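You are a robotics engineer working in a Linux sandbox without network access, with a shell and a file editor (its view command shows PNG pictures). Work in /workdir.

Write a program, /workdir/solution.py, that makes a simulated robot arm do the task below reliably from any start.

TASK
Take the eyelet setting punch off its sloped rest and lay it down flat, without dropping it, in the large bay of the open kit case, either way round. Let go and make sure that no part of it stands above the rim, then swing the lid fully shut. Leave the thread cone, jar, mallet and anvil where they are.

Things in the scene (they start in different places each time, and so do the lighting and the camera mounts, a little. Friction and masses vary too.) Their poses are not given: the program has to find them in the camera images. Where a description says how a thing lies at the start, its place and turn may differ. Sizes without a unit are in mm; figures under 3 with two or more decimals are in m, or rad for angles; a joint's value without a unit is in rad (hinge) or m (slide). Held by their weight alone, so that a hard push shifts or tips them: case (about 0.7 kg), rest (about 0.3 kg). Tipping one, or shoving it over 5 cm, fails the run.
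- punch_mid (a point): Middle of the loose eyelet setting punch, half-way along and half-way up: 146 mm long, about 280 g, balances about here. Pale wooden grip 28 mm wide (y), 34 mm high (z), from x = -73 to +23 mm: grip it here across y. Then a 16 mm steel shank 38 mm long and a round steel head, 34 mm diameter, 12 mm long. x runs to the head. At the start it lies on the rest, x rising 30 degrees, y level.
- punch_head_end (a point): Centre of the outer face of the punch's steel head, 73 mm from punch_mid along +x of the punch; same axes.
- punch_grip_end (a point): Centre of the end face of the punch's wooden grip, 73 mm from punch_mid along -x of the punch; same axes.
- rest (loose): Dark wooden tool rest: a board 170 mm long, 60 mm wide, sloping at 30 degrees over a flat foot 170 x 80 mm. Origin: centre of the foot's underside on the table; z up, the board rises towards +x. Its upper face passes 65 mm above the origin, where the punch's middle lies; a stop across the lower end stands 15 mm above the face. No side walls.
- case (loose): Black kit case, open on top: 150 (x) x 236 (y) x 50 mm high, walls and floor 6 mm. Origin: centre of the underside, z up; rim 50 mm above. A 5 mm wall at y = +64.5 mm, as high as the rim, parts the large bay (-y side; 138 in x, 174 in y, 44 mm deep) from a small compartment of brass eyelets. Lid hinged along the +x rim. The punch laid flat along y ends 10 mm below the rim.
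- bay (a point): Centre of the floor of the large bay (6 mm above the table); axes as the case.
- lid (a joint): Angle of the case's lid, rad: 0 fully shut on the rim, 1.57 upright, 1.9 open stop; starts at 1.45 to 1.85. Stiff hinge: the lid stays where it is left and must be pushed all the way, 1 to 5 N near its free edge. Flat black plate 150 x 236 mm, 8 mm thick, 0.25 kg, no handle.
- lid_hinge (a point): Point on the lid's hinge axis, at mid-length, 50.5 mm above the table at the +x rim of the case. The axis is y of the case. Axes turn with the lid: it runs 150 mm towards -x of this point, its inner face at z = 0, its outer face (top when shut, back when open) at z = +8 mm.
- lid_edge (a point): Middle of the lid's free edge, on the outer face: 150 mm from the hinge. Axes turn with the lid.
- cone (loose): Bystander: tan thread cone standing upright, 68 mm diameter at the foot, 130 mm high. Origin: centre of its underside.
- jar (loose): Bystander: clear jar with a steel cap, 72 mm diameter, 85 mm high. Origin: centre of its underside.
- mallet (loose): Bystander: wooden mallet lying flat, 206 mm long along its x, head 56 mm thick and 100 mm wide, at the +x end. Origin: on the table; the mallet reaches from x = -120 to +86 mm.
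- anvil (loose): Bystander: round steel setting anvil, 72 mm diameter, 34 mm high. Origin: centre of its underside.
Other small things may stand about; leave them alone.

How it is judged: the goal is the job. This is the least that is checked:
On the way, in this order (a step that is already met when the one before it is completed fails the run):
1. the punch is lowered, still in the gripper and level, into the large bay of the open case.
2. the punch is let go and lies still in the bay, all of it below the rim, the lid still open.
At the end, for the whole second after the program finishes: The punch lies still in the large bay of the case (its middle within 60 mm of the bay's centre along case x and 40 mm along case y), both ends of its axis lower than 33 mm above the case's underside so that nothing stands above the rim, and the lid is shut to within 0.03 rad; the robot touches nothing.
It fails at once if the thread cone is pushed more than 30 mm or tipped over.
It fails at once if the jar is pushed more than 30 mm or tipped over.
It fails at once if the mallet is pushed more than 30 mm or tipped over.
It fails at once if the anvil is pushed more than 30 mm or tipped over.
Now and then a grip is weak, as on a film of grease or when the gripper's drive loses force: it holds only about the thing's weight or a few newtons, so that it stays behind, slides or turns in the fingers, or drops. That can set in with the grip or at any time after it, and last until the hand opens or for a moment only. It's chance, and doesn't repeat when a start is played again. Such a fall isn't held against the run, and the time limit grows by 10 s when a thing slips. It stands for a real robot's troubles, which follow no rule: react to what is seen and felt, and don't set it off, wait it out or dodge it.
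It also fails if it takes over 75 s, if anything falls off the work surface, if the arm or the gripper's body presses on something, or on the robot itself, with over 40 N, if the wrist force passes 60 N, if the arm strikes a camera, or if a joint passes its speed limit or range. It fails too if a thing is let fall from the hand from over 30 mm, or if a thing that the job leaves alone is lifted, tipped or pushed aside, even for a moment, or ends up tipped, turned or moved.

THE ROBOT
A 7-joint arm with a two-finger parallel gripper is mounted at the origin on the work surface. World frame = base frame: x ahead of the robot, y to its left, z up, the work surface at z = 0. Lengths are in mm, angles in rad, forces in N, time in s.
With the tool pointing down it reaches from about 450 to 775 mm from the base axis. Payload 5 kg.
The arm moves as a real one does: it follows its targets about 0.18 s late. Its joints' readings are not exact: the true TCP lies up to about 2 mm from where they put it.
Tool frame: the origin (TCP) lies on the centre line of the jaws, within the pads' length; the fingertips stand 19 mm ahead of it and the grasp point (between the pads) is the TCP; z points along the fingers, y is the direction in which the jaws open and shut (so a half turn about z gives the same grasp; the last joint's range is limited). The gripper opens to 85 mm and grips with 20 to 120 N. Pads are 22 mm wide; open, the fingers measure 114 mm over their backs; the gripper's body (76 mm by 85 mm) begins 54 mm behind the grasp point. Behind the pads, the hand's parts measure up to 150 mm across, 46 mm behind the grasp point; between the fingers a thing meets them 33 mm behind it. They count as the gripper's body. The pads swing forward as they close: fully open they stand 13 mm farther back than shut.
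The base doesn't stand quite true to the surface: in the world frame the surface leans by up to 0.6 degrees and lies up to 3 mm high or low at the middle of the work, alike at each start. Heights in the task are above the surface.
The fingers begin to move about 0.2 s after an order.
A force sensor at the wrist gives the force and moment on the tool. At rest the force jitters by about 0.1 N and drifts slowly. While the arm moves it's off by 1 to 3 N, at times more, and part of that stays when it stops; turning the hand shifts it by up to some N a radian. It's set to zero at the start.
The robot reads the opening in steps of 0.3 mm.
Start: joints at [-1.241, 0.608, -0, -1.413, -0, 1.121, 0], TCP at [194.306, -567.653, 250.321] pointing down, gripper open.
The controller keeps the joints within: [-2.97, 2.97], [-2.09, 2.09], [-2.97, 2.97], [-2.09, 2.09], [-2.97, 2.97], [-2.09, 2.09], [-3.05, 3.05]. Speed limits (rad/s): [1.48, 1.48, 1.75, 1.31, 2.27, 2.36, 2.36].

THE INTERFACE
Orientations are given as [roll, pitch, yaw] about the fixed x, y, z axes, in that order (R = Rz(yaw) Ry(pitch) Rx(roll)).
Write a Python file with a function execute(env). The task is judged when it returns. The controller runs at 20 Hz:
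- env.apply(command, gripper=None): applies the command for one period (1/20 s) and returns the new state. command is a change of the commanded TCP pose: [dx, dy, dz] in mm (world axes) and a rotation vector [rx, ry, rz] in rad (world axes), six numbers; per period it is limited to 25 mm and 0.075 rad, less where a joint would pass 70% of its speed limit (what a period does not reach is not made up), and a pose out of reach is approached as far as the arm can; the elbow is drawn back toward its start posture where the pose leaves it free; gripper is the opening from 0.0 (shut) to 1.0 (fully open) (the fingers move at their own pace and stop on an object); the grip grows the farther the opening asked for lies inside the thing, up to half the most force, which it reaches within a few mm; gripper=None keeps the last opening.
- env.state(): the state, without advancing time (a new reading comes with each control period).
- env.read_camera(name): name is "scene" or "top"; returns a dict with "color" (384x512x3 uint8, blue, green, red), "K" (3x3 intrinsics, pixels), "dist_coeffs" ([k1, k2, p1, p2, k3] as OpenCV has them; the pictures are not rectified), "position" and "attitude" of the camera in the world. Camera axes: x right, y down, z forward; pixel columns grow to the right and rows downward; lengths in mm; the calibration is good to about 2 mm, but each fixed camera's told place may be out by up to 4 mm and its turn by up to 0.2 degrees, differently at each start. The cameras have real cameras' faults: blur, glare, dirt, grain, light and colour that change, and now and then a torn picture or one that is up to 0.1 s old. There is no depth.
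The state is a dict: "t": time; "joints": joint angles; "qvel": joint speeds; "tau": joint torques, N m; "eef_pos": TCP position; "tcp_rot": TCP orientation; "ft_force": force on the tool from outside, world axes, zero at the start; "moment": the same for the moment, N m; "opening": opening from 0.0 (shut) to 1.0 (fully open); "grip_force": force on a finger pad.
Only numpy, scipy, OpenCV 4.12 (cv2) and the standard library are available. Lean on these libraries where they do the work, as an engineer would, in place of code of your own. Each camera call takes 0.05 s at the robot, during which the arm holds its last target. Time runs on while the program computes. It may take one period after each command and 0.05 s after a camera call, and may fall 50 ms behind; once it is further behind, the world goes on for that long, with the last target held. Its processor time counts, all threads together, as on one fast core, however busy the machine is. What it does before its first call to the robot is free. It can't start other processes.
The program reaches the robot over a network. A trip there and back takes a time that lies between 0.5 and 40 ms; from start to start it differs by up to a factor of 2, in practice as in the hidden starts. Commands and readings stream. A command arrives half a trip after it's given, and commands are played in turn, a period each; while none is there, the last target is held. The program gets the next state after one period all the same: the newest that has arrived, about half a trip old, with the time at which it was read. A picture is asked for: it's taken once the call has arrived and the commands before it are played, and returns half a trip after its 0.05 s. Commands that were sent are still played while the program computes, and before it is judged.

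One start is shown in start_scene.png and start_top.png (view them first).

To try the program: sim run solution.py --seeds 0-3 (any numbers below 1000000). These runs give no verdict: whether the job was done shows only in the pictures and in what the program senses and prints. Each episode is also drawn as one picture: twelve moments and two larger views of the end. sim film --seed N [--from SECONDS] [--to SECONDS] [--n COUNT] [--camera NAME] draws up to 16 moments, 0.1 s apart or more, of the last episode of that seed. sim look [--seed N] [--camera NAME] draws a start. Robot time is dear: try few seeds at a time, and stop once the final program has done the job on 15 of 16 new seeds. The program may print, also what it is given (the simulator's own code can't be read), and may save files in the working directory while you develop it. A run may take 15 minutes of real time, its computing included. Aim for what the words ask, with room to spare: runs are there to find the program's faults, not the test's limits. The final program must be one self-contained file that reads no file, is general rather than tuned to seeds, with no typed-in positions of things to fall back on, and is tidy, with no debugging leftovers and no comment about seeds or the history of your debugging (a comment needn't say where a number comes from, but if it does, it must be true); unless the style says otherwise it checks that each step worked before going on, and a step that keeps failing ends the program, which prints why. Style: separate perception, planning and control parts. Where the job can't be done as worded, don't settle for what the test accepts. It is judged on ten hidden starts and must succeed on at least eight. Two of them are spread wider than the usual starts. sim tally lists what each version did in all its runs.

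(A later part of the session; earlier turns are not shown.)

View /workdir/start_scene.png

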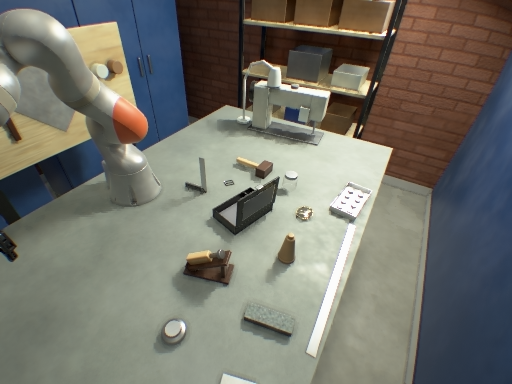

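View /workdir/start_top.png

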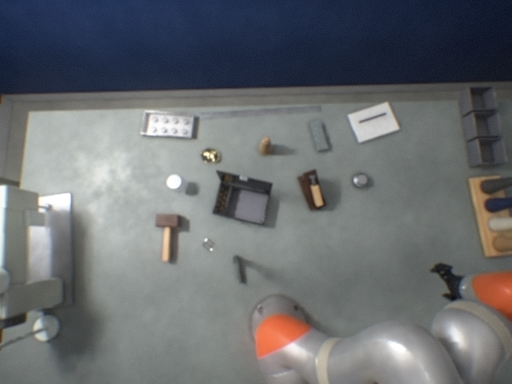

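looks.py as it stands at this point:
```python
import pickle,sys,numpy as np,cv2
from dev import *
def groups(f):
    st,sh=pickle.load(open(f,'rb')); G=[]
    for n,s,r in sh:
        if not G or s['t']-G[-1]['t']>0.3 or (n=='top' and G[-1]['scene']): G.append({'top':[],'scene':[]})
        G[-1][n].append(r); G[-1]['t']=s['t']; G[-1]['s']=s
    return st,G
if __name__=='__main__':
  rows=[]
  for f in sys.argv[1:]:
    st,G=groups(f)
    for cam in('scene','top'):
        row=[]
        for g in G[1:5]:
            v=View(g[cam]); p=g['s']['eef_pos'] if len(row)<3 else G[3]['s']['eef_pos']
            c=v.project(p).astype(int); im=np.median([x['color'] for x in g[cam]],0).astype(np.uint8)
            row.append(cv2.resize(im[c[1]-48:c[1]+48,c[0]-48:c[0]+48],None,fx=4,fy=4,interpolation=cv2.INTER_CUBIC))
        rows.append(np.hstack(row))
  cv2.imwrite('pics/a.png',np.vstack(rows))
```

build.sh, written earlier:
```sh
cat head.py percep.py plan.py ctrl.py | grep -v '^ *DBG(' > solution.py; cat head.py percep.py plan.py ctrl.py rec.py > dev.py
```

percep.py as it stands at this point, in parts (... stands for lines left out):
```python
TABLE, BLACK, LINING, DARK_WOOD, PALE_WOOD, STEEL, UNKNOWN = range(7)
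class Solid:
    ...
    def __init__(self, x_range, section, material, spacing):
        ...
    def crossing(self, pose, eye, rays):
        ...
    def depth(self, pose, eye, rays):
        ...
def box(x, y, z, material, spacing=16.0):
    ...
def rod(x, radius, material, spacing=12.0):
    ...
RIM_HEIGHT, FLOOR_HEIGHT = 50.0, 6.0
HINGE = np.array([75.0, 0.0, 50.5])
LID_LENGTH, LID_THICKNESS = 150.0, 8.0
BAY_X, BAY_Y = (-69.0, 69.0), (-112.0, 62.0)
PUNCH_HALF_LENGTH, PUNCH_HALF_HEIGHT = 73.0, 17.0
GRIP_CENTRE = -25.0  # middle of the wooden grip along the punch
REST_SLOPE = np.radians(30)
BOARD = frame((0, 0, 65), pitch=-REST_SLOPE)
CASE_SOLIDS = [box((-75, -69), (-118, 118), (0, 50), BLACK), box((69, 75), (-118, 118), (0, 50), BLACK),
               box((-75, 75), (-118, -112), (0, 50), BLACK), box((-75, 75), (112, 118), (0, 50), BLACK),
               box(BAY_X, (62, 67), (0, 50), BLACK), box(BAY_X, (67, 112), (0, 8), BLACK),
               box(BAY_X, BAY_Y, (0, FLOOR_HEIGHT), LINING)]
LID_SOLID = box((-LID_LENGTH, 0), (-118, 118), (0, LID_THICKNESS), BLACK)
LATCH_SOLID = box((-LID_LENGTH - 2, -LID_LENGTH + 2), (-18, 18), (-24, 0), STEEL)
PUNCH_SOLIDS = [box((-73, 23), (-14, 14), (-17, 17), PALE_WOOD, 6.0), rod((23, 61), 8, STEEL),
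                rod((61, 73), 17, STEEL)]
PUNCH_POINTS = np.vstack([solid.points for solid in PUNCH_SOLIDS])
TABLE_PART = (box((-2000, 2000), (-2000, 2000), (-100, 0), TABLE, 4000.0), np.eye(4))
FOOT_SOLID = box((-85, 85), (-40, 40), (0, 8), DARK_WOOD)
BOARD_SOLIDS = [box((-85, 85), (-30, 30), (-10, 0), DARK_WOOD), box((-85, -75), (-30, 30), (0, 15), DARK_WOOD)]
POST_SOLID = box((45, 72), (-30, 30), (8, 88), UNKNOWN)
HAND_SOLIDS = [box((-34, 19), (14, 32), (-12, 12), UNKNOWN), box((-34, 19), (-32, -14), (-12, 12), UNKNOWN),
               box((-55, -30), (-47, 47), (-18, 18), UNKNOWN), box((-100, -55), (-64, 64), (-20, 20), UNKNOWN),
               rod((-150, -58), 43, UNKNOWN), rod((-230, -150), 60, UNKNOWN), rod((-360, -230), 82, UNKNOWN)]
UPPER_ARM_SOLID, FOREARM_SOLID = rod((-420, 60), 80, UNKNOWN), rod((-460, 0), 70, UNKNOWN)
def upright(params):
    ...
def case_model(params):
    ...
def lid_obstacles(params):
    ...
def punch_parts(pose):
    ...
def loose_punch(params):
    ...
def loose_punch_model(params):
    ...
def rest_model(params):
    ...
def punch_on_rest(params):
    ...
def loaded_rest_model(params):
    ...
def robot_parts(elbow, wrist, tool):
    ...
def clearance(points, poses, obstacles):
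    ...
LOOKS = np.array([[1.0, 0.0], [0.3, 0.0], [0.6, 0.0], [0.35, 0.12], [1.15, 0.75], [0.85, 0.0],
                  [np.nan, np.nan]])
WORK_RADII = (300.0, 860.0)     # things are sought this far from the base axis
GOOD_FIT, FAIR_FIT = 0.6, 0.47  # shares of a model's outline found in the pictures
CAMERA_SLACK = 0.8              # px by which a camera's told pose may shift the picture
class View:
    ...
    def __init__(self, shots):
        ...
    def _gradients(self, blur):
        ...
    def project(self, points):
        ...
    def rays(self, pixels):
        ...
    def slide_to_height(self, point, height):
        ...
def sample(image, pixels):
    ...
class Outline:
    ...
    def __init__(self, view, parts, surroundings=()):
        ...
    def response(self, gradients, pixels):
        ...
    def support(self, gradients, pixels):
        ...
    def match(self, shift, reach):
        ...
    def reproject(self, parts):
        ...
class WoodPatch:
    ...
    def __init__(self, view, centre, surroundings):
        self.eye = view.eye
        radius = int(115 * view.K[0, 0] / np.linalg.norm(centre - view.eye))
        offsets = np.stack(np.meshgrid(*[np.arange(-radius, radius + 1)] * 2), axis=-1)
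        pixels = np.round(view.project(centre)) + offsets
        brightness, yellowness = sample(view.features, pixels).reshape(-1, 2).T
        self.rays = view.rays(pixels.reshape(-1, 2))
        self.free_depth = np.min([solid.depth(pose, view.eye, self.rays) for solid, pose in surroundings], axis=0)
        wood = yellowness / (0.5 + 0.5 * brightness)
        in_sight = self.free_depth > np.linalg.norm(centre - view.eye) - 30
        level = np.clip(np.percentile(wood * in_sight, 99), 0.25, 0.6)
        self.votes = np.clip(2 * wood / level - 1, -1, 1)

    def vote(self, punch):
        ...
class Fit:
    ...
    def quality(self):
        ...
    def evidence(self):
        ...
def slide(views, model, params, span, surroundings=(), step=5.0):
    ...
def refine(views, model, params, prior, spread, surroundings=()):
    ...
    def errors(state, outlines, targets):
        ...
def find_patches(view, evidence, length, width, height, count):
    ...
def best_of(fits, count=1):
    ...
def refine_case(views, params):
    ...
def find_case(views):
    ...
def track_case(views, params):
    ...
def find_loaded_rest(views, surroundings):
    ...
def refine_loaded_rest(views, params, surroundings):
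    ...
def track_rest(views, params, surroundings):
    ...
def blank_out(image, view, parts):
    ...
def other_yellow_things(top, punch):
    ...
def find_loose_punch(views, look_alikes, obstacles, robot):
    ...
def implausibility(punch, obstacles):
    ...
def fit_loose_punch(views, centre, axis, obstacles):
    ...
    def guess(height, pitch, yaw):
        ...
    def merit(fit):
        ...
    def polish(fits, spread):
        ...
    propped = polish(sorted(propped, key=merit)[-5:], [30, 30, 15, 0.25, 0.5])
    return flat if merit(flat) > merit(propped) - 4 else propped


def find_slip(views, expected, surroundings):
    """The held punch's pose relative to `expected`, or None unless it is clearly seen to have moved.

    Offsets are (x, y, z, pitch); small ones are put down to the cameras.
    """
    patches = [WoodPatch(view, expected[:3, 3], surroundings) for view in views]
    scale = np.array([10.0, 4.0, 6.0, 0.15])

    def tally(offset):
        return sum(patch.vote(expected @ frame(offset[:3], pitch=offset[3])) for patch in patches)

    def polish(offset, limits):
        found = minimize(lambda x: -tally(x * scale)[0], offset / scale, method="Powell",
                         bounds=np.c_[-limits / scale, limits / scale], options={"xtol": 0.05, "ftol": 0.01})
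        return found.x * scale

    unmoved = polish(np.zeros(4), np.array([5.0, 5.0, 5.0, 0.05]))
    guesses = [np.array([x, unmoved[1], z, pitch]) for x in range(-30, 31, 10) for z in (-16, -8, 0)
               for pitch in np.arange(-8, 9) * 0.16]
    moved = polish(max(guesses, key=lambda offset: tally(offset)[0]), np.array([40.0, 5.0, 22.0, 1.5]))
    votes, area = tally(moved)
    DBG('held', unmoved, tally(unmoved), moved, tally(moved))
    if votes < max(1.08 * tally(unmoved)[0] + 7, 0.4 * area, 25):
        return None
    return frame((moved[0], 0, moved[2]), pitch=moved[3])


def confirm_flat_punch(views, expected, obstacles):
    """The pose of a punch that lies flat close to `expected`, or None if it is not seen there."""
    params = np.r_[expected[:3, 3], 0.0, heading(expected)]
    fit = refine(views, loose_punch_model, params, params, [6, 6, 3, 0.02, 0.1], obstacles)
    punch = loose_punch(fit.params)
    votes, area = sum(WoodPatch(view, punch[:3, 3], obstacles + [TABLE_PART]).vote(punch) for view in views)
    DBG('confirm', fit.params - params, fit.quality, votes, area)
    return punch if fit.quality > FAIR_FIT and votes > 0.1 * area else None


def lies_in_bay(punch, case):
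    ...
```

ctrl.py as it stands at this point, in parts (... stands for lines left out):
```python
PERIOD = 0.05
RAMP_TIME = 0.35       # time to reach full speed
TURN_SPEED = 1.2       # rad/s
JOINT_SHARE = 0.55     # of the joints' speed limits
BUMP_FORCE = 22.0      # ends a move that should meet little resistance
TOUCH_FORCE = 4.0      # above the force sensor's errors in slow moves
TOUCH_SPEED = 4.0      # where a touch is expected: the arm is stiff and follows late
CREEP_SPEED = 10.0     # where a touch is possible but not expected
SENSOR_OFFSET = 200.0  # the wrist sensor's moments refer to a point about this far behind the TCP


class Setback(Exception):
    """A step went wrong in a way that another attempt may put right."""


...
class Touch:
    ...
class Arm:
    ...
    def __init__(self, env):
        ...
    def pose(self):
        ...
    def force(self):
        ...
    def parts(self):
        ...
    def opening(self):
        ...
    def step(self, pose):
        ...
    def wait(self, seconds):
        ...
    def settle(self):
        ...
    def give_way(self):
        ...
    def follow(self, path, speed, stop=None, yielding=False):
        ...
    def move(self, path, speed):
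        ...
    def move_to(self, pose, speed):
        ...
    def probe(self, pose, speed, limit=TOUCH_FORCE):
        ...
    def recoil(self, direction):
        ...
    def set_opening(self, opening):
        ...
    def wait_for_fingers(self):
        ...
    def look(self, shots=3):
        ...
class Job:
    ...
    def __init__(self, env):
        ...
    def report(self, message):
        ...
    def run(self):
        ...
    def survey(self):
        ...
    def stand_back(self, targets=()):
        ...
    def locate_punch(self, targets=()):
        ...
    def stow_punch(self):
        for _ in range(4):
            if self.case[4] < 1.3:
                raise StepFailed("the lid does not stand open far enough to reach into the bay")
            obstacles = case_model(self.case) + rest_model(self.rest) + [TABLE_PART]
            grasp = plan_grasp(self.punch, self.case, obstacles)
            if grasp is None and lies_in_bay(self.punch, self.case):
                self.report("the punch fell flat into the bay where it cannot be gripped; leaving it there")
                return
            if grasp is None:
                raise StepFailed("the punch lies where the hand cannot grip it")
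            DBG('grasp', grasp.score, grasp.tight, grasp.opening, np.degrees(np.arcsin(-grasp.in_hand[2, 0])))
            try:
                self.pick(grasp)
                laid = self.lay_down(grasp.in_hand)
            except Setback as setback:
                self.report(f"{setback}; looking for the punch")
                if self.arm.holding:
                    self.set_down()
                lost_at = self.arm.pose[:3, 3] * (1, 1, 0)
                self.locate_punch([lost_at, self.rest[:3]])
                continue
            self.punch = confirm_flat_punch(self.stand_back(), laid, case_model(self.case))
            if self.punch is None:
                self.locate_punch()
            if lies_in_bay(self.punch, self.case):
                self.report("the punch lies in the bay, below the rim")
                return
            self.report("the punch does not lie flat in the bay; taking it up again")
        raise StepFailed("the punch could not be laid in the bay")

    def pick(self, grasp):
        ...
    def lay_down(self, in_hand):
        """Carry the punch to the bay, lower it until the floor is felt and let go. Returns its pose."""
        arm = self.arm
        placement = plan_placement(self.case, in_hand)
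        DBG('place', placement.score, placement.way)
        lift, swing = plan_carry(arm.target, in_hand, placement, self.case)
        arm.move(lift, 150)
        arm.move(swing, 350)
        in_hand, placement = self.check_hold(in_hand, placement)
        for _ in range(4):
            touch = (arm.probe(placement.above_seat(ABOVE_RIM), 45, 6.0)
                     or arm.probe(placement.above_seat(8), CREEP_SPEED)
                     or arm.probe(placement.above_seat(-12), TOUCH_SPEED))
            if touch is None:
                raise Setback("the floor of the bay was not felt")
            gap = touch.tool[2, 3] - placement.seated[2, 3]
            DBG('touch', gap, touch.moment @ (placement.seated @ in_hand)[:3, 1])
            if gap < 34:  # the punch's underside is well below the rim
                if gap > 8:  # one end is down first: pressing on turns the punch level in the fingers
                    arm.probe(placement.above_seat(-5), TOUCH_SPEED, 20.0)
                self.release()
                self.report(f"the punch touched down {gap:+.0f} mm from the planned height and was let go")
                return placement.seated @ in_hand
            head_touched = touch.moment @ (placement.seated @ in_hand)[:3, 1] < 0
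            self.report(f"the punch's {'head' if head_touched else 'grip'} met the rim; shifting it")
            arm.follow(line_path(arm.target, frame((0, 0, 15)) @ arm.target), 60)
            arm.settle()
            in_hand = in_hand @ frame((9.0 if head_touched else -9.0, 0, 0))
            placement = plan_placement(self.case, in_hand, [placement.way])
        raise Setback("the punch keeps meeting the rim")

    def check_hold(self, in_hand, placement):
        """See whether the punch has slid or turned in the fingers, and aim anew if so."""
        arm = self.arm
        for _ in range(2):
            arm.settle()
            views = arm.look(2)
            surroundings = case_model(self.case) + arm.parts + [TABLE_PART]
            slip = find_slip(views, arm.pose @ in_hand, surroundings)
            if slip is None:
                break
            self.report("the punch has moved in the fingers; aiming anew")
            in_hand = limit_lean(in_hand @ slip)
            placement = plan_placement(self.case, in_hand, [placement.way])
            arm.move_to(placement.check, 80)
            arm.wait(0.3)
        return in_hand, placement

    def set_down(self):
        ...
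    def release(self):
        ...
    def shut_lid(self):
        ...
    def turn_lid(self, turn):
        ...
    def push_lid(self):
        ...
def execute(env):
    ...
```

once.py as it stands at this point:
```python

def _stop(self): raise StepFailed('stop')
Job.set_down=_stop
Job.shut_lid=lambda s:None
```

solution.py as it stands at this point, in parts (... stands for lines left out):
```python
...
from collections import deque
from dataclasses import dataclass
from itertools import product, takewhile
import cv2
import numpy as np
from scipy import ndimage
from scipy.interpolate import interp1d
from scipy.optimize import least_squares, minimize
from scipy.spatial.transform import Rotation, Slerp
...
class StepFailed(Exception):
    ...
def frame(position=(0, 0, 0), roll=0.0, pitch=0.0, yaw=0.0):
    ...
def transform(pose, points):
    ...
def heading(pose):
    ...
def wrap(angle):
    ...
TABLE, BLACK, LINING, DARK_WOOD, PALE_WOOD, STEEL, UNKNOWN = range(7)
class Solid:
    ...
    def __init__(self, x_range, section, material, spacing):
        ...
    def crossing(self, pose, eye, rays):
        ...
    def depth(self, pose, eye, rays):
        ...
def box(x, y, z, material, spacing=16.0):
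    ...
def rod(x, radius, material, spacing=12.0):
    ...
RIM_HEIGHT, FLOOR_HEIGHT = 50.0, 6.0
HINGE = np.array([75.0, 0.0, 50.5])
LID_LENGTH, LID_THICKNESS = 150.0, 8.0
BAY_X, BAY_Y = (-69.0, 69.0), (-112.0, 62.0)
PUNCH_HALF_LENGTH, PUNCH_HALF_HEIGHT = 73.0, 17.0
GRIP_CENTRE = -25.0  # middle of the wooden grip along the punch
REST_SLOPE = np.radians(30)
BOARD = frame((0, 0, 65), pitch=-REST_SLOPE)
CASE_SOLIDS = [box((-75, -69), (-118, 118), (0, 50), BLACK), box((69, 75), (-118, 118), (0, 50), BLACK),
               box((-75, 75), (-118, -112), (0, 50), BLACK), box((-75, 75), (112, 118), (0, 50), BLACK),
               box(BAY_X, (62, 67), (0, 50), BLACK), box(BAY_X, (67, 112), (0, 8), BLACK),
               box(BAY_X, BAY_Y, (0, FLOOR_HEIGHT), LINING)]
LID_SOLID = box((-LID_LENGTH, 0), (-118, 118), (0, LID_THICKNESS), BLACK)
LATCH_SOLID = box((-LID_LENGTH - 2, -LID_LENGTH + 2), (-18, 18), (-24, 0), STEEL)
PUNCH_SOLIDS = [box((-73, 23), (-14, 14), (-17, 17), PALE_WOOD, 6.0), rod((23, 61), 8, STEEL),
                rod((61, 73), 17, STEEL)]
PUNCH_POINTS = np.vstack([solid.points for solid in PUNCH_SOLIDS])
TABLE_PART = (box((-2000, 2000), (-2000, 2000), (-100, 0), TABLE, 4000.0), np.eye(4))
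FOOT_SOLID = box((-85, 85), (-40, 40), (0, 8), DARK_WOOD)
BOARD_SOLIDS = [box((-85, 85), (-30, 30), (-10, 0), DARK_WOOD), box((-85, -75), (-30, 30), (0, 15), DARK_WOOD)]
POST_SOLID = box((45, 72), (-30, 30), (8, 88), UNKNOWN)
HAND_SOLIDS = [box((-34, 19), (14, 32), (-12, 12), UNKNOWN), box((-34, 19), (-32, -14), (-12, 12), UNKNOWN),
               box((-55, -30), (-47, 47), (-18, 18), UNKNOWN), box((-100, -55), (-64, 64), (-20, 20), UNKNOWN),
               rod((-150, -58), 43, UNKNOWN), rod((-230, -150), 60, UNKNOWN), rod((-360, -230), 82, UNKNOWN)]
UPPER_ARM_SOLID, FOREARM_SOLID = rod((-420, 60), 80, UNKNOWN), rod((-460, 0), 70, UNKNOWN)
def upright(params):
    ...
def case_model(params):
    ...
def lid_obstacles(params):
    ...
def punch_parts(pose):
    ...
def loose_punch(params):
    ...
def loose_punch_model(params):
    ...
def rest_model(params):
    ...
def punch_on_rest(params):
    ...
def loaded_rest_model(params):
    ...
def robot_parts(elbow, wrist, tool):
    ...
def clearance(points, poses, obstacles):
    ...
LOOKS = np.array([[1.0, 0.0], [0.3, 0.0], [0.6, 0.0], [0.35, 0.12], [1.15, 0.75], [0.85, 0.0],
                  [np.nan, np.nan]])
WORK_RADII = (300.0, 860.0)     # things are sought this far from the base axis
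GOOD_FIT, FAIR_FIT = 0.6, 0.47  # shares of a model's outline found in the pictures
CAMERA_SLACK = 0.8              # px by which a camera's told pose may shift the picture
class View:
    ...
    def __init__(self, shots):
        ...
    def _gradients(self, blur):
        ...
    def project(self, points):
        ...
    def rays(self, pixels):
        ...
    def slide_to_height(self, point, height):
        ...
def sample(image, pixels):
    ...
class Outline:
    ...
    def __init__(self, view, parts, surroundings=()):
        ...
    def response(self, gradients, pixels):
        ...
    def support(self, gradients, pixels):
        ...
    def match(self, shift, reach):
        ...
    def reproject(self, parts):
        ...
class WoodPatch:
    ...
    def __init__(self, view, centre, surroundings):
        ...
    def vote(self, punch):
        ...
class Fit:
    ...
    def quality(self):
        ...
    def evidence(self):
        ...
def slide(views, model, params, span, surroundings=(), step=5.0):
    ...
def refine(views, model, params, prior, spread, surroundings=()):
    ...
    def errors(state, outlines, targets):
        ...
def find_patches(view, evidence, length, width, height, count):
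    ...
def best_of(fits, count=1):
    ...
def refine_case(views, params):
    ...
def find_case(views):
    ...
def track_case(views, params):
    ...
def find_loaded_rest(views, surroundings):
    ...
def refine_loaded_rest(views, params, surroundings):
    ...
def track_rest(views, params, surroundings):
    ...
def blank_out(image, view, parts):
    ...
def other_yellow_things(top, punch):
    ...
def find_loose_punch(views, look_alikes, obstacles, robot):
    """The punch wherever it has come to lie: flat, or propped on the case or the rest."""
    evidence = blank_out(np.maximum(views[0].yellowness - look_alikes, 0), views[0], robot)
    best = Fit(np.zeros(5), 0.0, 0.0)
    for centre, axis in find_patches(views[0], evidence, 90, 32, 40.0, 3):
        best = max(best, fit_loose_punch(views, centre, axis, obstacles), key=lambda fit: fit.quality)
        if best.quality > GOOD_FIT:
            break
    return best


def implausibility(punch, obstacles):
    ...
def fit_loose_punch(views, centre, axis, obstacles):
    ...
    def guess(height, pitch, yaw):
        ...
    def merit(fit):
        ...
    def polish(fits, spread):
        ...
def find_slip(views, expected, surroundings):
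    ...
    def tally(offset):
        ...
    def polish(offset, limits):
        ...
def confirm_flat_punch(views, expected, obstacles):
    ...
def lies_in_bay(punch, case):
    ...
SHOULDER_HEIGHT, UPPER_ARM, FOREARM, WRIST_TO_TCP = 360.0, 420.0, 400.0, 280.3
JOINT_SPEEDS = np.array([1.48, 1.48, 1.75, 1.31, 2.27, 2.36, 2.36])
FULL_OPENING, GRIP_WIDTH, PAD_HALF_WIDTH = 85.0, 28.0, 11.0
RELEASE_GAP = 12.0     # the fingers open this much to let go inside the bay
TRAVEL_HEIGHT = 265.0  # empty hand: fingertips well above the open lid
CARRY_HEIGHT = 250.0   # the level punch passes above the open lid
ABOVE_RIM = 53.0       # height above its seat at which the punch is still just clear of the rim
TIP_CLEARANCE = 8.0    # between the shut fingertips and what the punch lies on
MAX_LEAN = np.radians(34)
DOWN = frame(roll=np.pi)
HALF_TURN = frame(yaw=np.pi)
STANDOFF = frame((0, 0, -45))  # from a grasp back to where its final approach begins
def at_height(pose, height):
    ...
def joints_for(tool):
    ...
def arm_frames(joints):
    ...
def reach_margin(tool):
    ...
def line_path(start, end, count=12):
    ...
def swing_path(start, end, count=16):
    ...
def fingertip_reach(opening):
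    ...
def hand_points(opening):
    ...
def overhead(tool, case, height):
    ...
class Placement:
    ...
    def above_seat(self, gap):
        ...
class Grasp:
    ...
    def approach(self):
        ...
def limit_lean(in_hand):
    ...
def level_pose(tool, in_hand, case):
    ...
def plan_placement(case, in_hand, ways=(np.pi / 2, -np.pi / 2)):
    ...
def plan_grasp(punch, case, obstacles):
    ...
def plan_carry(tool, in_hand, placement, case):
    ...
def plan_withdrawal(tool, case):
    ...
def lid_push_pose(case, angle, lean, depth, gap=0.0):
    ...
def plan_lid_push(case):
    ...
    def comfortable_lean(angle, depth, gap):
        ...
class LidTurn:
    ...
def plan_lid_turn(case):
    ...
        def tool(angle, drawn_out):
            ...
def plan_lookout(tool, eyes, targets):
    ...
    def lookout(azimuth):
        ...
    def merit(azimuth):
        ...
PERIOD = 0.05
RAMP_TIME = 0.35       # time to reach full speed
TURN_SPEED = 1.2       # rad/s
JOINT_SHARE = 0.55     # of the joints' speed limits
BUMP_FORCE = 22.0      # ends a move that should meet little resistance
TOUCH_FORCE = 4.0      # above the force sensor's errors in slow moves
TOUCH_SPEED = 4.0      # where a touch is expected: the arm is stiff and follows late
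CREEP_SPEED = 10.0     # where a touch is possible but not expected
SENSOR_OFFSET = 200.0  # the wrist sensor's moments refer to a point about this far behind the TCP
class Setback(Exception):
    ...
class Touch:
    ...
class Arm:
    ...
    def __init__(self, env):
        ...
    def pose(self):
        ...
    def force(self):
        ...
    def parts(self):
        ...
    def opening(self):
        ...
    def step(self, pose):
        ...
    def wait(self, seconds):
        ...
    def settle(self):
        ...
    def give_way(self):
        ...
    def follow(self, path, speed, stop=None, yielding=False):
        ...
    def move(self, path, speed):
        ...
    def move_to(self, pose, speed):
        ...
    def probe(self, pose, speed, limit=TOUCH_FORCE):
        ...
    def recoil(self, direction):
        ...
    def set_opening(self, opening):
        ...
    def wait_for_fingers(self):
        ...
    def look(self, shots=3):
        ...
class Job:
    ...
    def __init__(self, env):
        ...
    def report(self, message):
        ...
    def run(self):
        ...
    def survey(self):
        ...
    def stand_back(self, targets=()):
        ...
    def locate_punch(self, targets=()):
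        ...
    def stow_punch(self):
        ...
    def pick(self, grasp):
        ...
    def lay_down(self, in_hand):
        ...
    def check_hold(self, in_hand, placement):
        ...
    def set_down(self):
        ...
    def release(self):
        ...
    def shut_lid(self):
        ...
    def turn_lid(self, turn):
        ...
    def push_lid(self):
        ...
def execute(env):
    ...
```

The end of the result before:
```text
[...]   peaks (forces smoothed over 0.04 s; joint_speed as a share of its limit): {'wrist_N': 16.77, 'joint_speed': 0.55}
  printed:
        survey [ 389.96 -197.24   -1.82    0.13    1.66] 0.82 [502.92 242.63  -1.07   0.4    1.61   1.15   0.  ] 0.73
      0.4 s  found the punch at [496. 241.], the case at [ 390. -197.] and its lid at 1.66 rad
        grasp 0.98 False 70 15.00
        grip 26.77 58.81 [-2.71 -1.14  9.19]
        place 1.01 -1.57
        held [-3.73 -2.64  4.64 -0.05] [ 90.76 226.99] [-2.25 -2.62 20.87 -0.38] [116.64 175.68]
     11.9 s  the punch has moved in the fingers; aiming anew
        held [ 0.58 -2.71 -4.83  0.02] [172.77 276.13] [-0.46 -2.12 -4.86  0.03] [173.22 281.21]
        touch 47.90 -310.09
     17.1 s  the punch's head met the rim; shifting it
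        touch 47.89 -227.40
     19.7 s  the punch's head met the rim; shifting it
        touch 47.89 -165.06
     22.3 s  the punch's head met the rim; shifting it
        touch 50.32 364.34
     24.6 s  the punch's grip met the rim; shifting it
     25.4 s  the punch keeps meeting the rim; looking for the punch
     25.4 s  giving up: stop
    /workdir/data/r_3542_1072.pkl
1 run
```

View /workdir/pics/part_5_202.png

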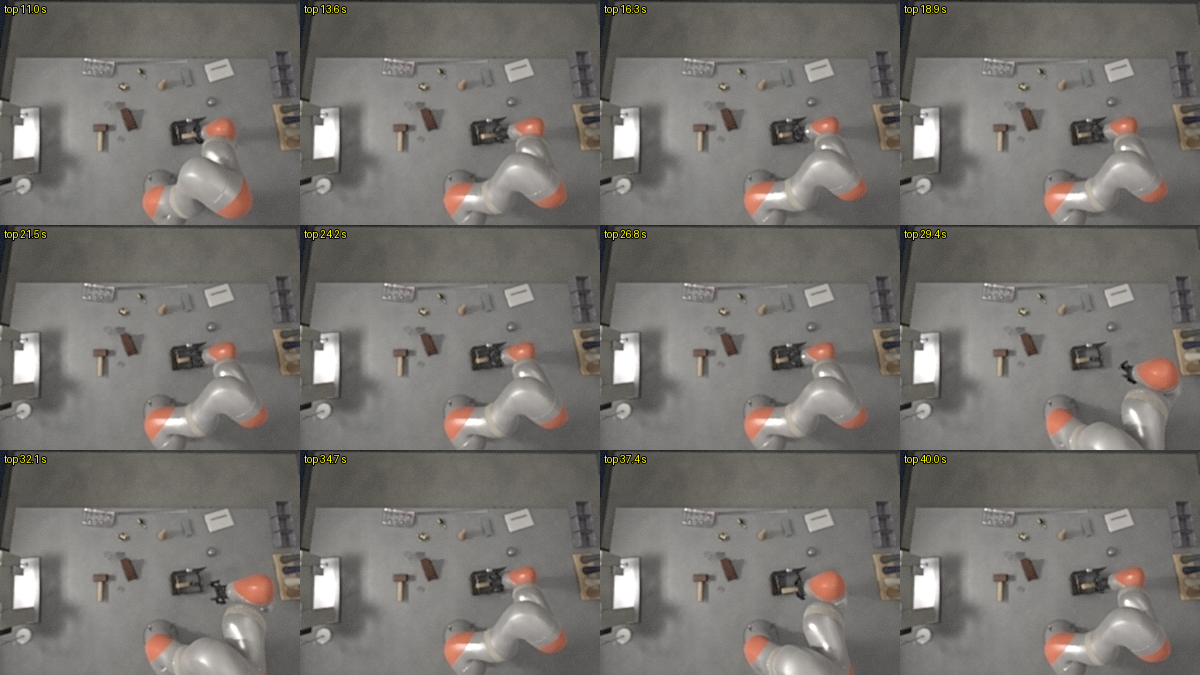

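```bash
cd /workdir; cat > t5.py <<'E'
from looks import *
import dev
np.set_printoptions(precision=2,suppress=True,linewidth=200)
rows=[]
for f in sys.argv[1:]:
    st,G=groups(f); V=lambda g:[View(g['top']),View(g['scene'])]
    v=V(G[0]); c=find_case(v).params; r=find_loaded_rest(v,case_model(c)).params; P=punch_on_rest(r)
    ih=plan_grasp(P,c,case_model(c)+rest_model(r)+[TABLE_PART]).in_hand
    g=next(g for g in G if len(g['top'])==2); s=g['s']; T=frame(s['eef_pos'],*s['tcp_rot']); sur=case_model(c)+robot_parts(*arm_frames(s['joints']))+[TABLE_PART]; v=V(g)
    E=T@ih; find_slip(v,E,sur); row=[]
    for vv,n in zip(v,('top','scene')):
        w=WoodPatch(vv,E[:3,3],sur); k=int(round(len(w.votes)**.5)); R=k//2; u=np.round(vv.project(E[:3,3])).astype(int)
        im=cv2.undistort(g[n][0]['color'],vv.K,g[n][0]['dist_coeffs'])[u[1]-R:u[1]+R+1,u[0]-R:u[0]+R+1]
        a,b=PUNCH_SOLIDS[0].crossing(E,w.eye,w.rays); cov=np.clip((b-a)/10,0,1)*(a<w.free_depth)
        m=np.dstack([cov.reshape(k,k)*200,(w.votes.reshape(k,k)+1)*127,(w.votes.reshape(k,k)+1)*127]).astype(np.uint8); print(n,w.vote(E))
        row+=[cv2.resize(x,(380,380),interpolation=cv2.INTER_NEAREST) for x in(np.clip(im*1.6,0,255).astype(np.uint8),m)]
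    rows.append(np.hstack(row))
cv2.imwrite('pics/a.png',np.vstack(rows))
E
python3 t5.py data/r_3542_1072.pkl data/r_3571_1005.pkl old/r_3466_1054.pkl
```

View /workdir/pics/a.png

```text
    held [-3.73 -2.64  4.64 -0.05] [ 90.76 226.99] [-2.25 -2.62 20.87 -0.38] [116.64 175.68]
top [ 97.83 120.8 ]
scene [-24.68 118.8 ]
    held [ 0.53 -0.82 -4.24 -0.05] [140.76 265.74] [-0.91 -1.42 -2.12 -0.2 ] [146.01 248.82]
top [ 89.85 133.19]
scene [ 39.81 135.35]
    held [3.77 0.27 1.75 0.04] [133.91 230.94] [ 4.59 -0.09 -1.78  0.16] [135.79 221.4 ]
top [ 72.19 110.26]
scene [ 55.46 131.8 ]
```

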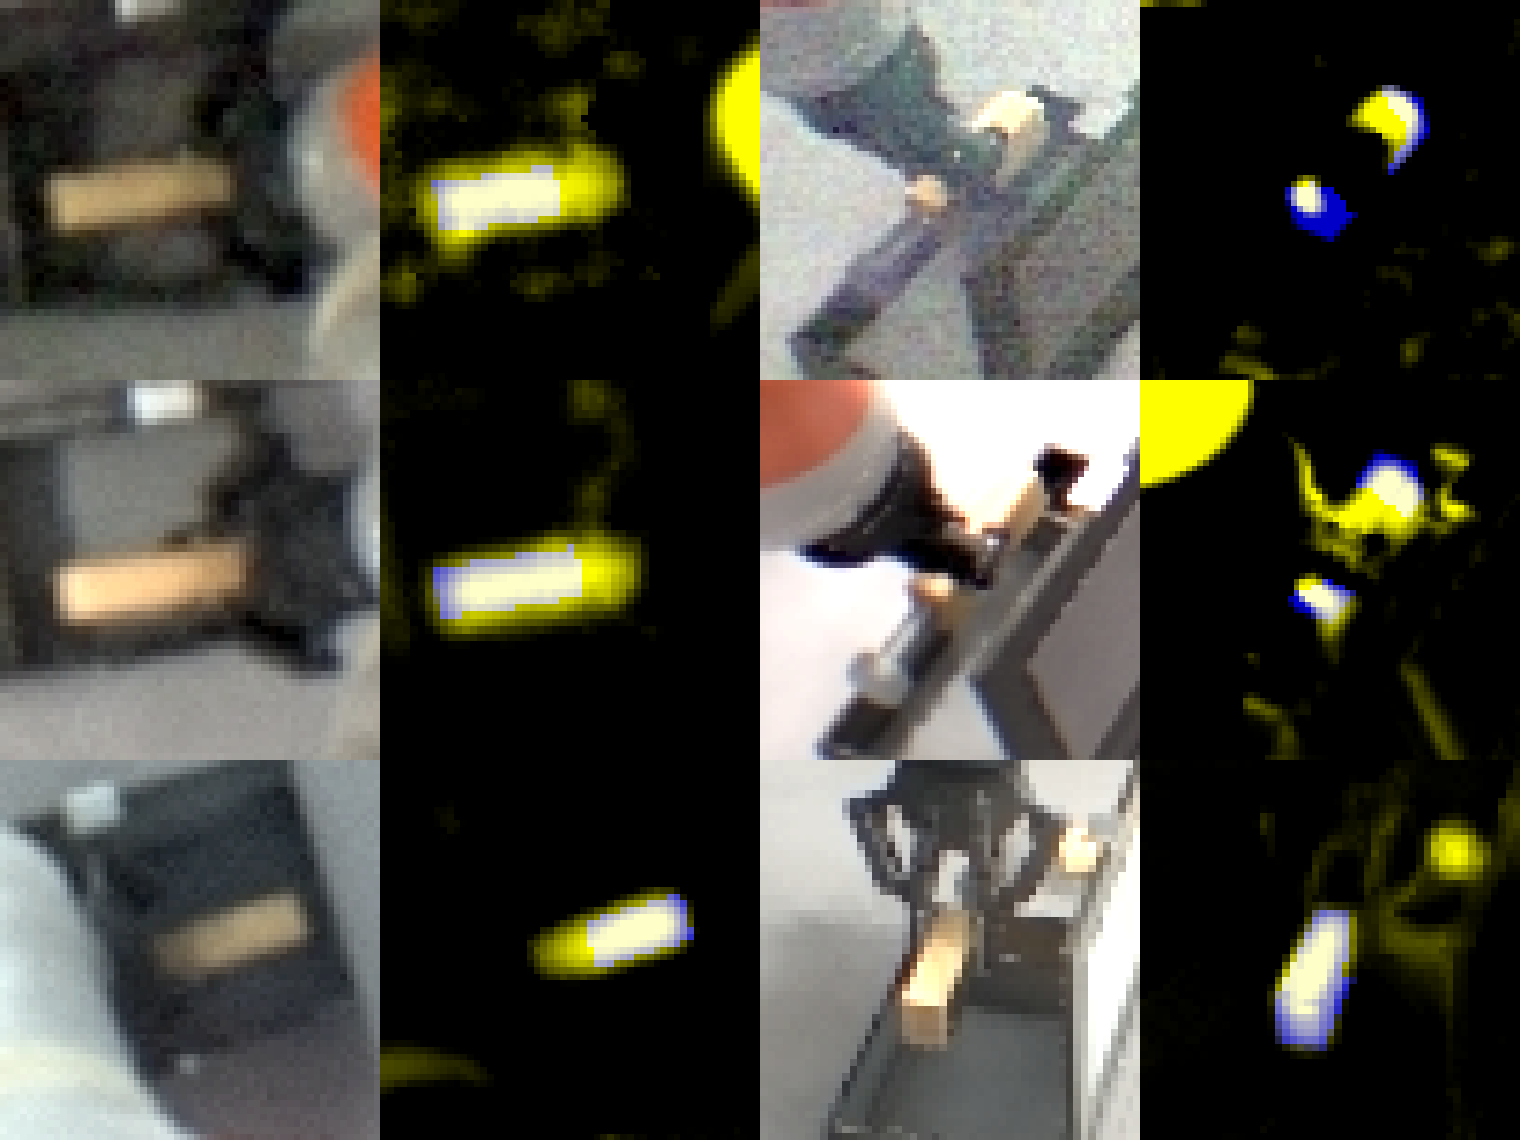

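```bash
cd /workdir; python3 - <<'E'
def rep(s,a,b):
    assert a in s,a
    return s.replace(a,b)
p=open('percep.py').read()
p=rep(p,"self.votes = np.clip(2 * wood / level - 1, -1, 1)","self.votes = np.clip(2 * wood / level - 1, -0.3, 1)  # wood in shade or glare may not look yellow")
i=p.index("    def polish(offset, limits)"); j=p.index("    votes, area = tally(moved)")
p=p[:i]+'''    def polish(offset, lowest, highest):
        found = minimize(lambda x: -tally(x * scale)[0], offset / scale, method="Powell",
                         bounds=np.c_[lowest / scale, highest / scale], options={"xtol": 0.05, "ftol": 0.01})
        return found.x * scale

    unmoved = polish(np.zeros(4), (-6, -5, -6, -0.06), (6, 5, 6, 0.06))
    guesses = [np.array([x, unmoved[1], z, pitch]) for x in range(-30, 31, 10) for z in (-16, -8, 0)
               for pitch in np.arange(-8, 9) * 0.16]
    moved = polish(max(guesses, key=lambda offset: tally(offset)[0]), (-40, -5, -22, -1.5), (40, 5, 3, 1.5))
'''+p[j:]
p=rep(p,"max(1.08 * tally(unmoved)[0] + 7, 0.4 * area, 25)","max(1.12 * tally(unmoved)[0] + 10, 0.45 * area, 25)")
p=rep(p,"small ones are put down to the cameras.","small ones are put down to the cameras, and it cannot slip upwards.")
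p=rep(p,"votes > 0.1 * area","votes > 0.2 * area")
open('percep.py','w').write(p)
c=open('ctrl.py').read()
i=c.index("        for _ in range(4):\n            touch = ("); j=c.index("    def check_hold")
c=c[:i]+'''        shift = 0.0
        for _ in range(5):
            touch = (arm.probe(placement.above_seat(ABOVE_RIM), 45, 6.0)
                     or arm.probe(placement.above_seat(8), CREEP_SPEED)
                     or arm.probe(placement.above_seat(-12), TOUCH_SPEED))
            if touch is None:
                raise Setback("the floor of the bay was not felt")
            gap = touch.tool[2, 3] - placement.seated[2, 3]
            DBG('touch', gap, touch.moment @ (placement.seated @ in_hand)[:3, 1])
            if gap < 34:  # the punch's underside is well below the rim
                if gap > 8:  # one end is down first: pressing on turns the punch level in the fingers
                    arm.probe(placement.above_seat(-5), TOUCH_SPEED, 20.0)
                self.release()
                self.report(f"the punch touched down {gap:+.0f} mm from the planned height and was let go")
                return placement.seated @ in_hand
            end = -np.sign(touch.moment @ (placement.seated @ in_hand)[:3, 1])  # +1: the head, -1: the grip
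            if shift * end < 1.5 * RIM_STEP:
                self.report("an end of the punch met the rim; shifting it")
                correction, shift = frame((end * RIM_STEP, 0, 0)), shift + end * RIM_STEP
            else:
                self.report("shifting does not help, so that end hangs low; raising it")
                correction, shift = frame((-shift, 0, 0), pitch=end * 0.45), 0.0
            arm.follow(line_path(arm.target, frame((0, 0, 15)) @ arm.target), 60)
            arm.settle()
            in_hand = limit_lean(in_hand @ correction)
            placement = plan_placement(self.case, in_hand, [placement.way])
        raise Setback("the punch keeps meeting the rim")

'''+c[j:]
c=rep(c,"SENSOR_OFFSET =","RIM_STEP = 9.0         # shift along the bay after an end of the punch has met the rim\nSENSOR_OFFSET =")
open('ctrl.py','w').write(c)
E
sh build.sh
cat > t6.py <<'E'
from looks import *
import dev,glob
dev.DBG=lambda *a:L.append(a)
np.set_printoptions(precision=2,suppress=True,linewidth=200)
for f in ['data/r_3542_1072.pkl','data/r_3571_1005.pkl']+sorted(glob.glob('old/*')):
    L=[]; st,G=groups(f); V=lambda g:[View(g['top']),View(g['scene'])]
    v=V(G[0]); c=find_case(v).params; r=find_loaded_rest(v,case_model(c)).params; P=punch_on_rest(r)
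    g=next(g for g in G if len(g['top'])==2); s=g['s']; T=frame(s['eef_pos'],*s['tcp_rot'])
    gr=plan_grasp(P,c,case_model(c)+rest_model(r)+[TABLE_PART])
    s0=next(x for _,_,x in st if x['grip_force']>40); ih=np.linalg.inv(frame(s0['eef_pos'],*s0['tcp_rot']))@P
    sur=case_model(c)+robot_parts(*arm_frames(s['joints']))+[TABLE_PART]; v=V(g); print(f)
    for o in ([0,0,0,0],[18,0,0,0],[0,0,-8,.6],[0,0,-5,-.6],[5,0,-8,1.0],[-5,0,-8,-1.0]):
        k=dev.find_slip(v,T@ih@np.linalg.inv(frame(o[:3],pitch=o[3])),sur); a=L[-1]; print('  ',o,a[3],a[2][:1],a[4],k is not None)
    g=[g for g in G if len(g['top'])==3][1:2]
    if g:
        v=V(g[0]); ob=case_model(c); la=np.zeros((384,512),np.float32); p=find_loose_punch(v,la,ob+rest_model(r),robot_parts(*arm_frames(g[0]['s']['joints']))); print('  loose',p.params,p.quality); dev.confirm_flat_punch(v,loose_punch(p.params),ob); print('  ',L[-1])
        dev.confirm_flat_punch(V(G[0]),loose_punch(p.params),ob); print('   empty',L[-1][2:])
E
OMP_NUM_THREADS=1 python3 t6.py
```

```text
data/r_3542_1072.pkl
   [0, 0, 0, 0] [-5.46 -2.64  3.   -0.05] [117.6] [116.6  232.97] False
   [18, 0, 0, 0] [12.98 -2.64  3.   -0.06] [108.66] [116.52 232.55] False
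   [0, 0, -8, 0.6] [ 2.96 -2.64  2.83  0.34] [106.41] [120.71 209.17] False
   [0, 0, -5, -0.6] [-10.6   -2.09   1.67  -0.85] [96.08] [121.07 210.67] True
   [5, 0, -8, 1.0] [18.04 -2.64  2.49  0.68] [92.37] [123.16 189.09] True
   [-5, 0, -8, -1.0] [-20.37  -2.64  -0.3   -1.33] [46.14] [123.18 187.73] True
data/r_3571_1005.pkl
   [0, 0, 0, 0] [ 0.69 -1.18 -2.08 -0.15] [153.97] [154.94 253.73] False
   [18, 0, 0, 0] [18.23 -1.18 -2.47 -0.14] [131.96] [155.07 255.47] False
   [0, 0, -8, 0.6] [ -1.59  -1.45 -10.46   0.44] [135.23] [155.1  253.71] False
   [0, 0, -5, -0.6] [-0.22  0.32 -3.   -0.79] [114.26] [154.09 250.6 ] True
   [5, 0, -8, 1.0] [ 2.89 -1.15 -8.97  0.82] [85.94] [155.07 252.98] True
   [-5, 0, -8, -1.0] [-2.91 -1.18 -9.07 -1.14] [65.08] [155.06 255.21] True
  loose [ 480.18 -323.18   20.01    0.      4.85] 0.6517977385690003
   ('confirm', array([ 0.18, -0.12, -0.02,  0.  ,  0.  ]), np.float64(0.648681979768387), np.float64(79.53011873820046), np.float64(205.2394611770708))
   empty (np.float64(0.12903175844808193), np.float64(-63.84388437545141), np.float64(212.81293946174492))
old/r_3426_777.pkl
   [0, 0, 0, 0] [-3.34 -2.04  2.12 -0.  ] [221.33] [222.19 305.72] False
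   [18, 0, 0, 0] [13.81 -2.57  2.02  0.01] [206.09] [221.65 306.25] False
   [0, 0, -8, 0.6] [ 0.55 -2.57 -0.18  0.48] [189.87] [222.62 296.57] False
   [0, 0, -5, -0.6] [-4.88 -1.95 -2.47 -0.67] [171.45] [223.14 298.98] True
   [5, 0, -8, 1.0] [ 1.39 -2.35 -6.06  1.08] [115.11] [221.11 310.1 ] True
   [-5, 0, -8, -1.0] [ -6.93  -1.72 -11.11  -0.95] [68.6] [222.78 308.73] True
  loose [ 452.9  -214.35   19.47    0.      4.53] 0.8708380489107923
   ('confirm', array([-0.15, -0.28, -0.41,  0.  , -0.01]), np.float64(0.8671759603602286), np.float64(130.7449061199959), np.float64(159.62039336610042))
   empty (np.float64(0.09828410387744826), np.float64(-48.28523680395757), np.float64(160.95078295091574))
old/r_3447_856.pkl
   [0, 0, 0, 0] [-3.33 -2.    0.34  0.08] [194.55] [193.11 318.9 ] False
   [18, 0, 0, 0] [14.76 -1.86  0.52  0.07] [183.38] [193.18 318.91] False
   [0, 0, -8, 0.6] [ 3.   -2.15  0.88  0.48] [155.45] [194.8 310. ] True
   [0, 0, -5, -0.6] [-5.79 -1.43 -0.53 -0.64] [149.83] [194.73 312.17] True
   [5, 0, -8, 1.0] [ 9.04 -1.52 -2.12  0.97] [95.19] [194.74 314.21] True
   [-5, 0, -8, -1.0] [-19.02  -2.03  -2.25  -1.22] [54.14] [194.17 305.62] True
  loose [ 497.92 -278.05   21.34   -0.      4.48] 0.8939630374984461
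   ('confirm', array([-0.43,  0.19,  0.87, -0.  , -0.03]), np.float64(0.9099147213970746), np.float64(216.6400359071047), np.float64(410.86194762488685))
   empty (np.float64(0.16827980180890306), np.float64(-129.13116252826688), np.float64(439.7239971548474))
old/r_3466_1054.pkl
   [0, 0, 0, 0] [ 4.85 -0.41 -1.81  0.16] [136.51] [137.3  221.22] False
   [18, 0, 0, 0] [22.19 -0.44 -1.56  0.16] [125.15] [137.2  223.54] False
   [0, 0, -8, 0.6] [  1.26  -0.36 -13.54   0.8 ] [121.88] [137.13 220.02] False
   [0, 0, -5, -0.6] [ 7.07 -0.3  -7.16 -0.37] [120.15] [136.92 216.52] False
   [5, 0, -8, 1.0] [  4.52  -0.29 -14.89   1.21] [113.65] [137.13 216.19] False
   [-5, 0, -8, -1.0] [ 2.06  0.78 -6.82 -0.81] [79.11] [136.96 219.52] True
  loose [364.49 468.87  18.42   0.     0.7 ] 0.6847765265793077
   ('confirm', array([ 1.79,  1.08, -1.23,  0.  , -0.02]), np.float64(0.6744332719805104), np.float64(156.72762953698768), np.float64(246.12355743520214))
   empty (np.float64(0.7026339090207837), np.float64(182.74103222671198), np.float64(245.9603291616339))
old/r_3718_743.pkl
   [0, 0, 0, 0] [ 4.23  0.88  2.88 -0.  ] [154.33] [153.42 234.13] False
   [18, 0, 0, 0] [19.7  -1.18  2.99  0.04] [144.85] [154.44 237.24] False
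   [0, 0, -8, 0.6] [ 9.7  -1.03  0.67  0.45] [146.75] [158.01 243.68] False
   [0, 0, -5, -0.6] [-5.93 -1.03  2.9  -0.65] [119.7] [157.44 249.3 ] True
   [5, 0, -8, 1.0] [22.05 -0.98  0.75  0.68] [125.55] [158.02 249.09] True
   [-5, 0, -8, -1.0] [-13.99  -1.02  -0.3   -1.13] [82.63] [157.03 245.39] True
  loose [530.62 209.27  19.81  -0.     1.62] 0.8679917512147953
   ('confirm', array([ 0.05, -0.03, -0.09, -0.  ,  0.  ]), np.float64(0.8679203439284775), np.float64(189.84375378096755), np.float64(268.9603777428951))
   empty (np.float64(0.10416252549475757), np.float64(-77.76567116350084), np.float64(259.21889357790275))
```

```bash
cd /workdir; python3 - <<'E'
def rep(s,a,b):
    assert a in s,a
    return s.replace(a,b)
p=open('percep.py').read()
p=rep(p,'''    evidence = blank_out(np.maximum(views[0].yellowness - look_alikes, 0), views[0], robot)
    best = Fit(np.zeros(5), 0.0, 0.0)
    for centre, axis in find_patches(views[0], evidence, 90, 32, 40.0, 3):
        best = max(best, fit_loose_punch(views, centre, axis, obstacles), key=lambda fit: fit.quality)
''','''    top = views[0]
    newly_yellow = blank_out(np.maximum(top.yellowness - look_alikes, 0), top, robot)
    best = Fit(np.zeros(5), 0.0, 0.0)
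    for centre, axis in find_patches(top, newly_yellow, 90, 32, 40.0, 3):
        fit = fit_loose_punch(views, centre, axis, obstacles)
        grip = top.project(transform(loose_punch(fit.params), np.linspace((-60, 0, 0), (10, 0, 0), 8)))[None]
        if fit.quality > best.quality and sample(newly_yellow, grip).sum() > 0.4 * sample(top.yellowness, grip).sum():
            best = fit
''')
open('percep.py','w').write(p)
E
sh build.sh; awk 'length>120{print FILENAME":"FNR": "length}' solution.py
cat > t7.py <<'E'
from looks import *
import glob
np.set_printoptions(precision=2,suppress=True,linewidth=200)
for f in sorted(glob.glob('drops/*')):
    st,G=groups(f); V=lambda g:[View(g['top']),View(g['scene'])]
    v=V(G[0]); c=find_case(v).params; r=find_loaded_rest(v,case_model(c)).params; la=other_yellow_things(v[0],punch_on_rest(r))
    for g in [g for g in G[1:] if len(g['top'])==3]:
        v=V(g); k=track_case(v,c); p=find_loose_punch(v,la,case_model(k.params)+rest_model(r),robot_parts(*arm_frames(g['s']['joints']))); print(f,k.params,p.params,'%.2f'%p.quality)
E
OMP_NUM_THREADS=1 python3 t7.py
sed -i 's/off,blind={.*/off,blind={3447:([0,0,3,-.62],1),3466:([0,0,3,.62],1)}[key]/' inject2.py; echo "Job.shut_lid=lambda s:None" >> inject2.py; cat dev.py inject2.py > wrong.py; sim run wrong.py --seeds 0-1 | grep -v drawn
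```

```text
drops/r_3426_777.pkl [ 474.09 -194.69   -0.25   -0.27    1.64] [598.19 268.62  77.51  -0.53   5.85] 0.80
drops/r_3426_777.pkl [ 474.15 -193.64   -0.53   -0.28    1.64] [ 447.8  -215.39   22.43    0.      4.54] 0.76
drops/r_3426_777.pkl [ 474.65 -195.62    0.77   -0.29    0.  ] [600.85 237.24  91.03  -0.49   5.84] 0.38
drops/r_3447_856.pkl [ 522.69 -263.39   -0.36   -0.33    1.79] [593.95 -52.75  19.54  -0.     5.28] 0.66
drops/r_3447_856.pkl [ 522.85 -263.39   -0.43   -0.33    1.79] [ 496.03 -280.     21.72   -0.      4.38] 0.90
drops/r_3447_856.pkl [ 522.75 -263.67    0.2    -0.34    0.01] [541.86 163.97  85.61  -0.69   5.78] 0.14
drops/r_3466_1054.pkl [380.   210.63  -1.85   0.31   1.57] [391.22  12.69  16.78  -0.     3.34] 0.82
drops/r_3466_1054.pkl [380.06 210.68  -1.87   0.31   1.57] [377.89 184.97  18.18  -0.01   5.02] 0.77
drops/r_3466_1054.pkl [378.46 210.15  -1.8    0.31   0.  ] [ 507.69 -145.53   54.14    0.38    3.41] 0.13
drops/r_3718_743.pkl [544.84 236.13  -1.6    0.05   1.63] [496.03 221.37  19.68  -0.     1.62] 0.89
drops/r_3718_743.pkl [545.87 236.6   -0.34   0.04  -0.  ] [ 516.44 -139.58   19.66   -0.      0.48] 0.22
seed 0: ran (28.23 s, 0.38 s of it while the program computed)
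  peaks (forces smoothed over 0.04 s; joint_speed as a share of its limit): {'wrist_N': 27.07, 'joint_speed': 0.54}
  printed:
        survey [ 522.96 -263.46   -0.34   -0.34    1.79] 0.75 [547.21 189.09   0.39   0.08   0.53   5.01  -0.01] 0.60
      0.4 s  found the punch at [539. 193.], the case at [ 523. -263.] and its lid at 1.79 rad
        grasp 0.98 False 70 15.00
        grip 26.77 58.41 [-3.25 -1.53  8.47]
        inject [0, 0, 3, -0.62] 1
        place 1.02 1.57
        touch 42.65 -245.25
     15.9 s  an end of the punch met the rim; shifting it
        touch 30.30 17.31
     22.9 s  the punch touched down +30 mm from the planned height and was let go
        case [ 522.53 -262.86   -0.51   -0.33    1.79] 0.71
    Traceback (most recent call last):
      File "/workdir/wrong.py", line 1272, in execute
        try: _execute(r)
             ~~~~~~~~^^^
      File "/workdir/wrong.py", line 1256, in execute
        job.run()
        ~~~~~~~^^
      File "/workdir/wrong.py", line 1017, in run
        self.stow_punch()
        ~~~~~~~~~~~~~~~^^
      File "/workdir/wrong.py", line 1099, in stow_punch
        self.punch = confirm_flat_punch(self.stand_back(), laid, case_model(self.case))
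                     ~~~~~~~~~~~~~~~~~~^^^^^^^^^^^^^^^^^^^^^^^^^^^^^^^^^^^^^^^^^^^^^^^^
      File "/workdir/wrong.py", line 556, in confirm_flat_punch
        params = np.r_[expected[:3, 3], 0.0, heading(expected)]
                       ~~~~~~~~^^^^^^^
    TypeError: 'NoneType' object is not subscriptable
    /workdir/data/r_3447_856.pkl
seed 1: ran (28.64 s, 0.82 s of it while the program computed)
  peaks (forces smoothed over 0.04 s; joint_speed as a share of its limit): {'wrist_N': 43.3, 'joint_speed': 0.54}
  printed:
        survey [380.06 210.26  -1.89   0.31   1.57] 0.81 [ 560.46 -143.29   -1.89    0.35    1.27    3.04    0.01] 0.84
      0.4 s  found the punch at [ 552. -143.], the case at [380. 210.] and its lid at 1.57 rad
        grasp 0.94 False 70 25.00
        grip 27.04 58.70 [-1.18  0.13  8.94]
        inject [0, 0, 3, 0.62] 1
        place 0.62 -1.57
        touch 31.07 414.12
     22.9 s  the punch touched down +31 mm from the planned height and was let go
        case [379.87 210.47  -1.8    0.31   1.57] 0.75
    Traceback (most recent call last):
      File "/workdir/wrong.py", line 1272, in execute
        try: _execute(r)
             ~~~~~~~~^^^
      File "/workdir/wrong.py", line 1256, in execute
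        job.run()
        ~~~~~~~^^
      File "/workdir/wrong.py", line 1017, in run
        self.stow_punch()
        ~~~~~~~~~~~~~~~^^
      File "/workdir/wrong.py", line 1099, in stow_punch
        self.punch = confirm_flat_punch(self.stand_back(), laid, case_model(self.case))
                     ~~~~~~~~~~~~~~~~~~^^^^^^^^^^^^^^^^^^^^^^^^^^^^^^^^^^^^^^^^^^^^^^^^
      File "/workdir/wrong.py", line 556, in confirm_flat_punch
        params = np.r_[expected[:3, 3], 0.0, heading(expected)]
                       ~~~~~~~~^^^^^^^
    TypeError: 'NoneType' object is not subscriptable
    /workdir/data/r_3466_1054.pkl
2 run
```

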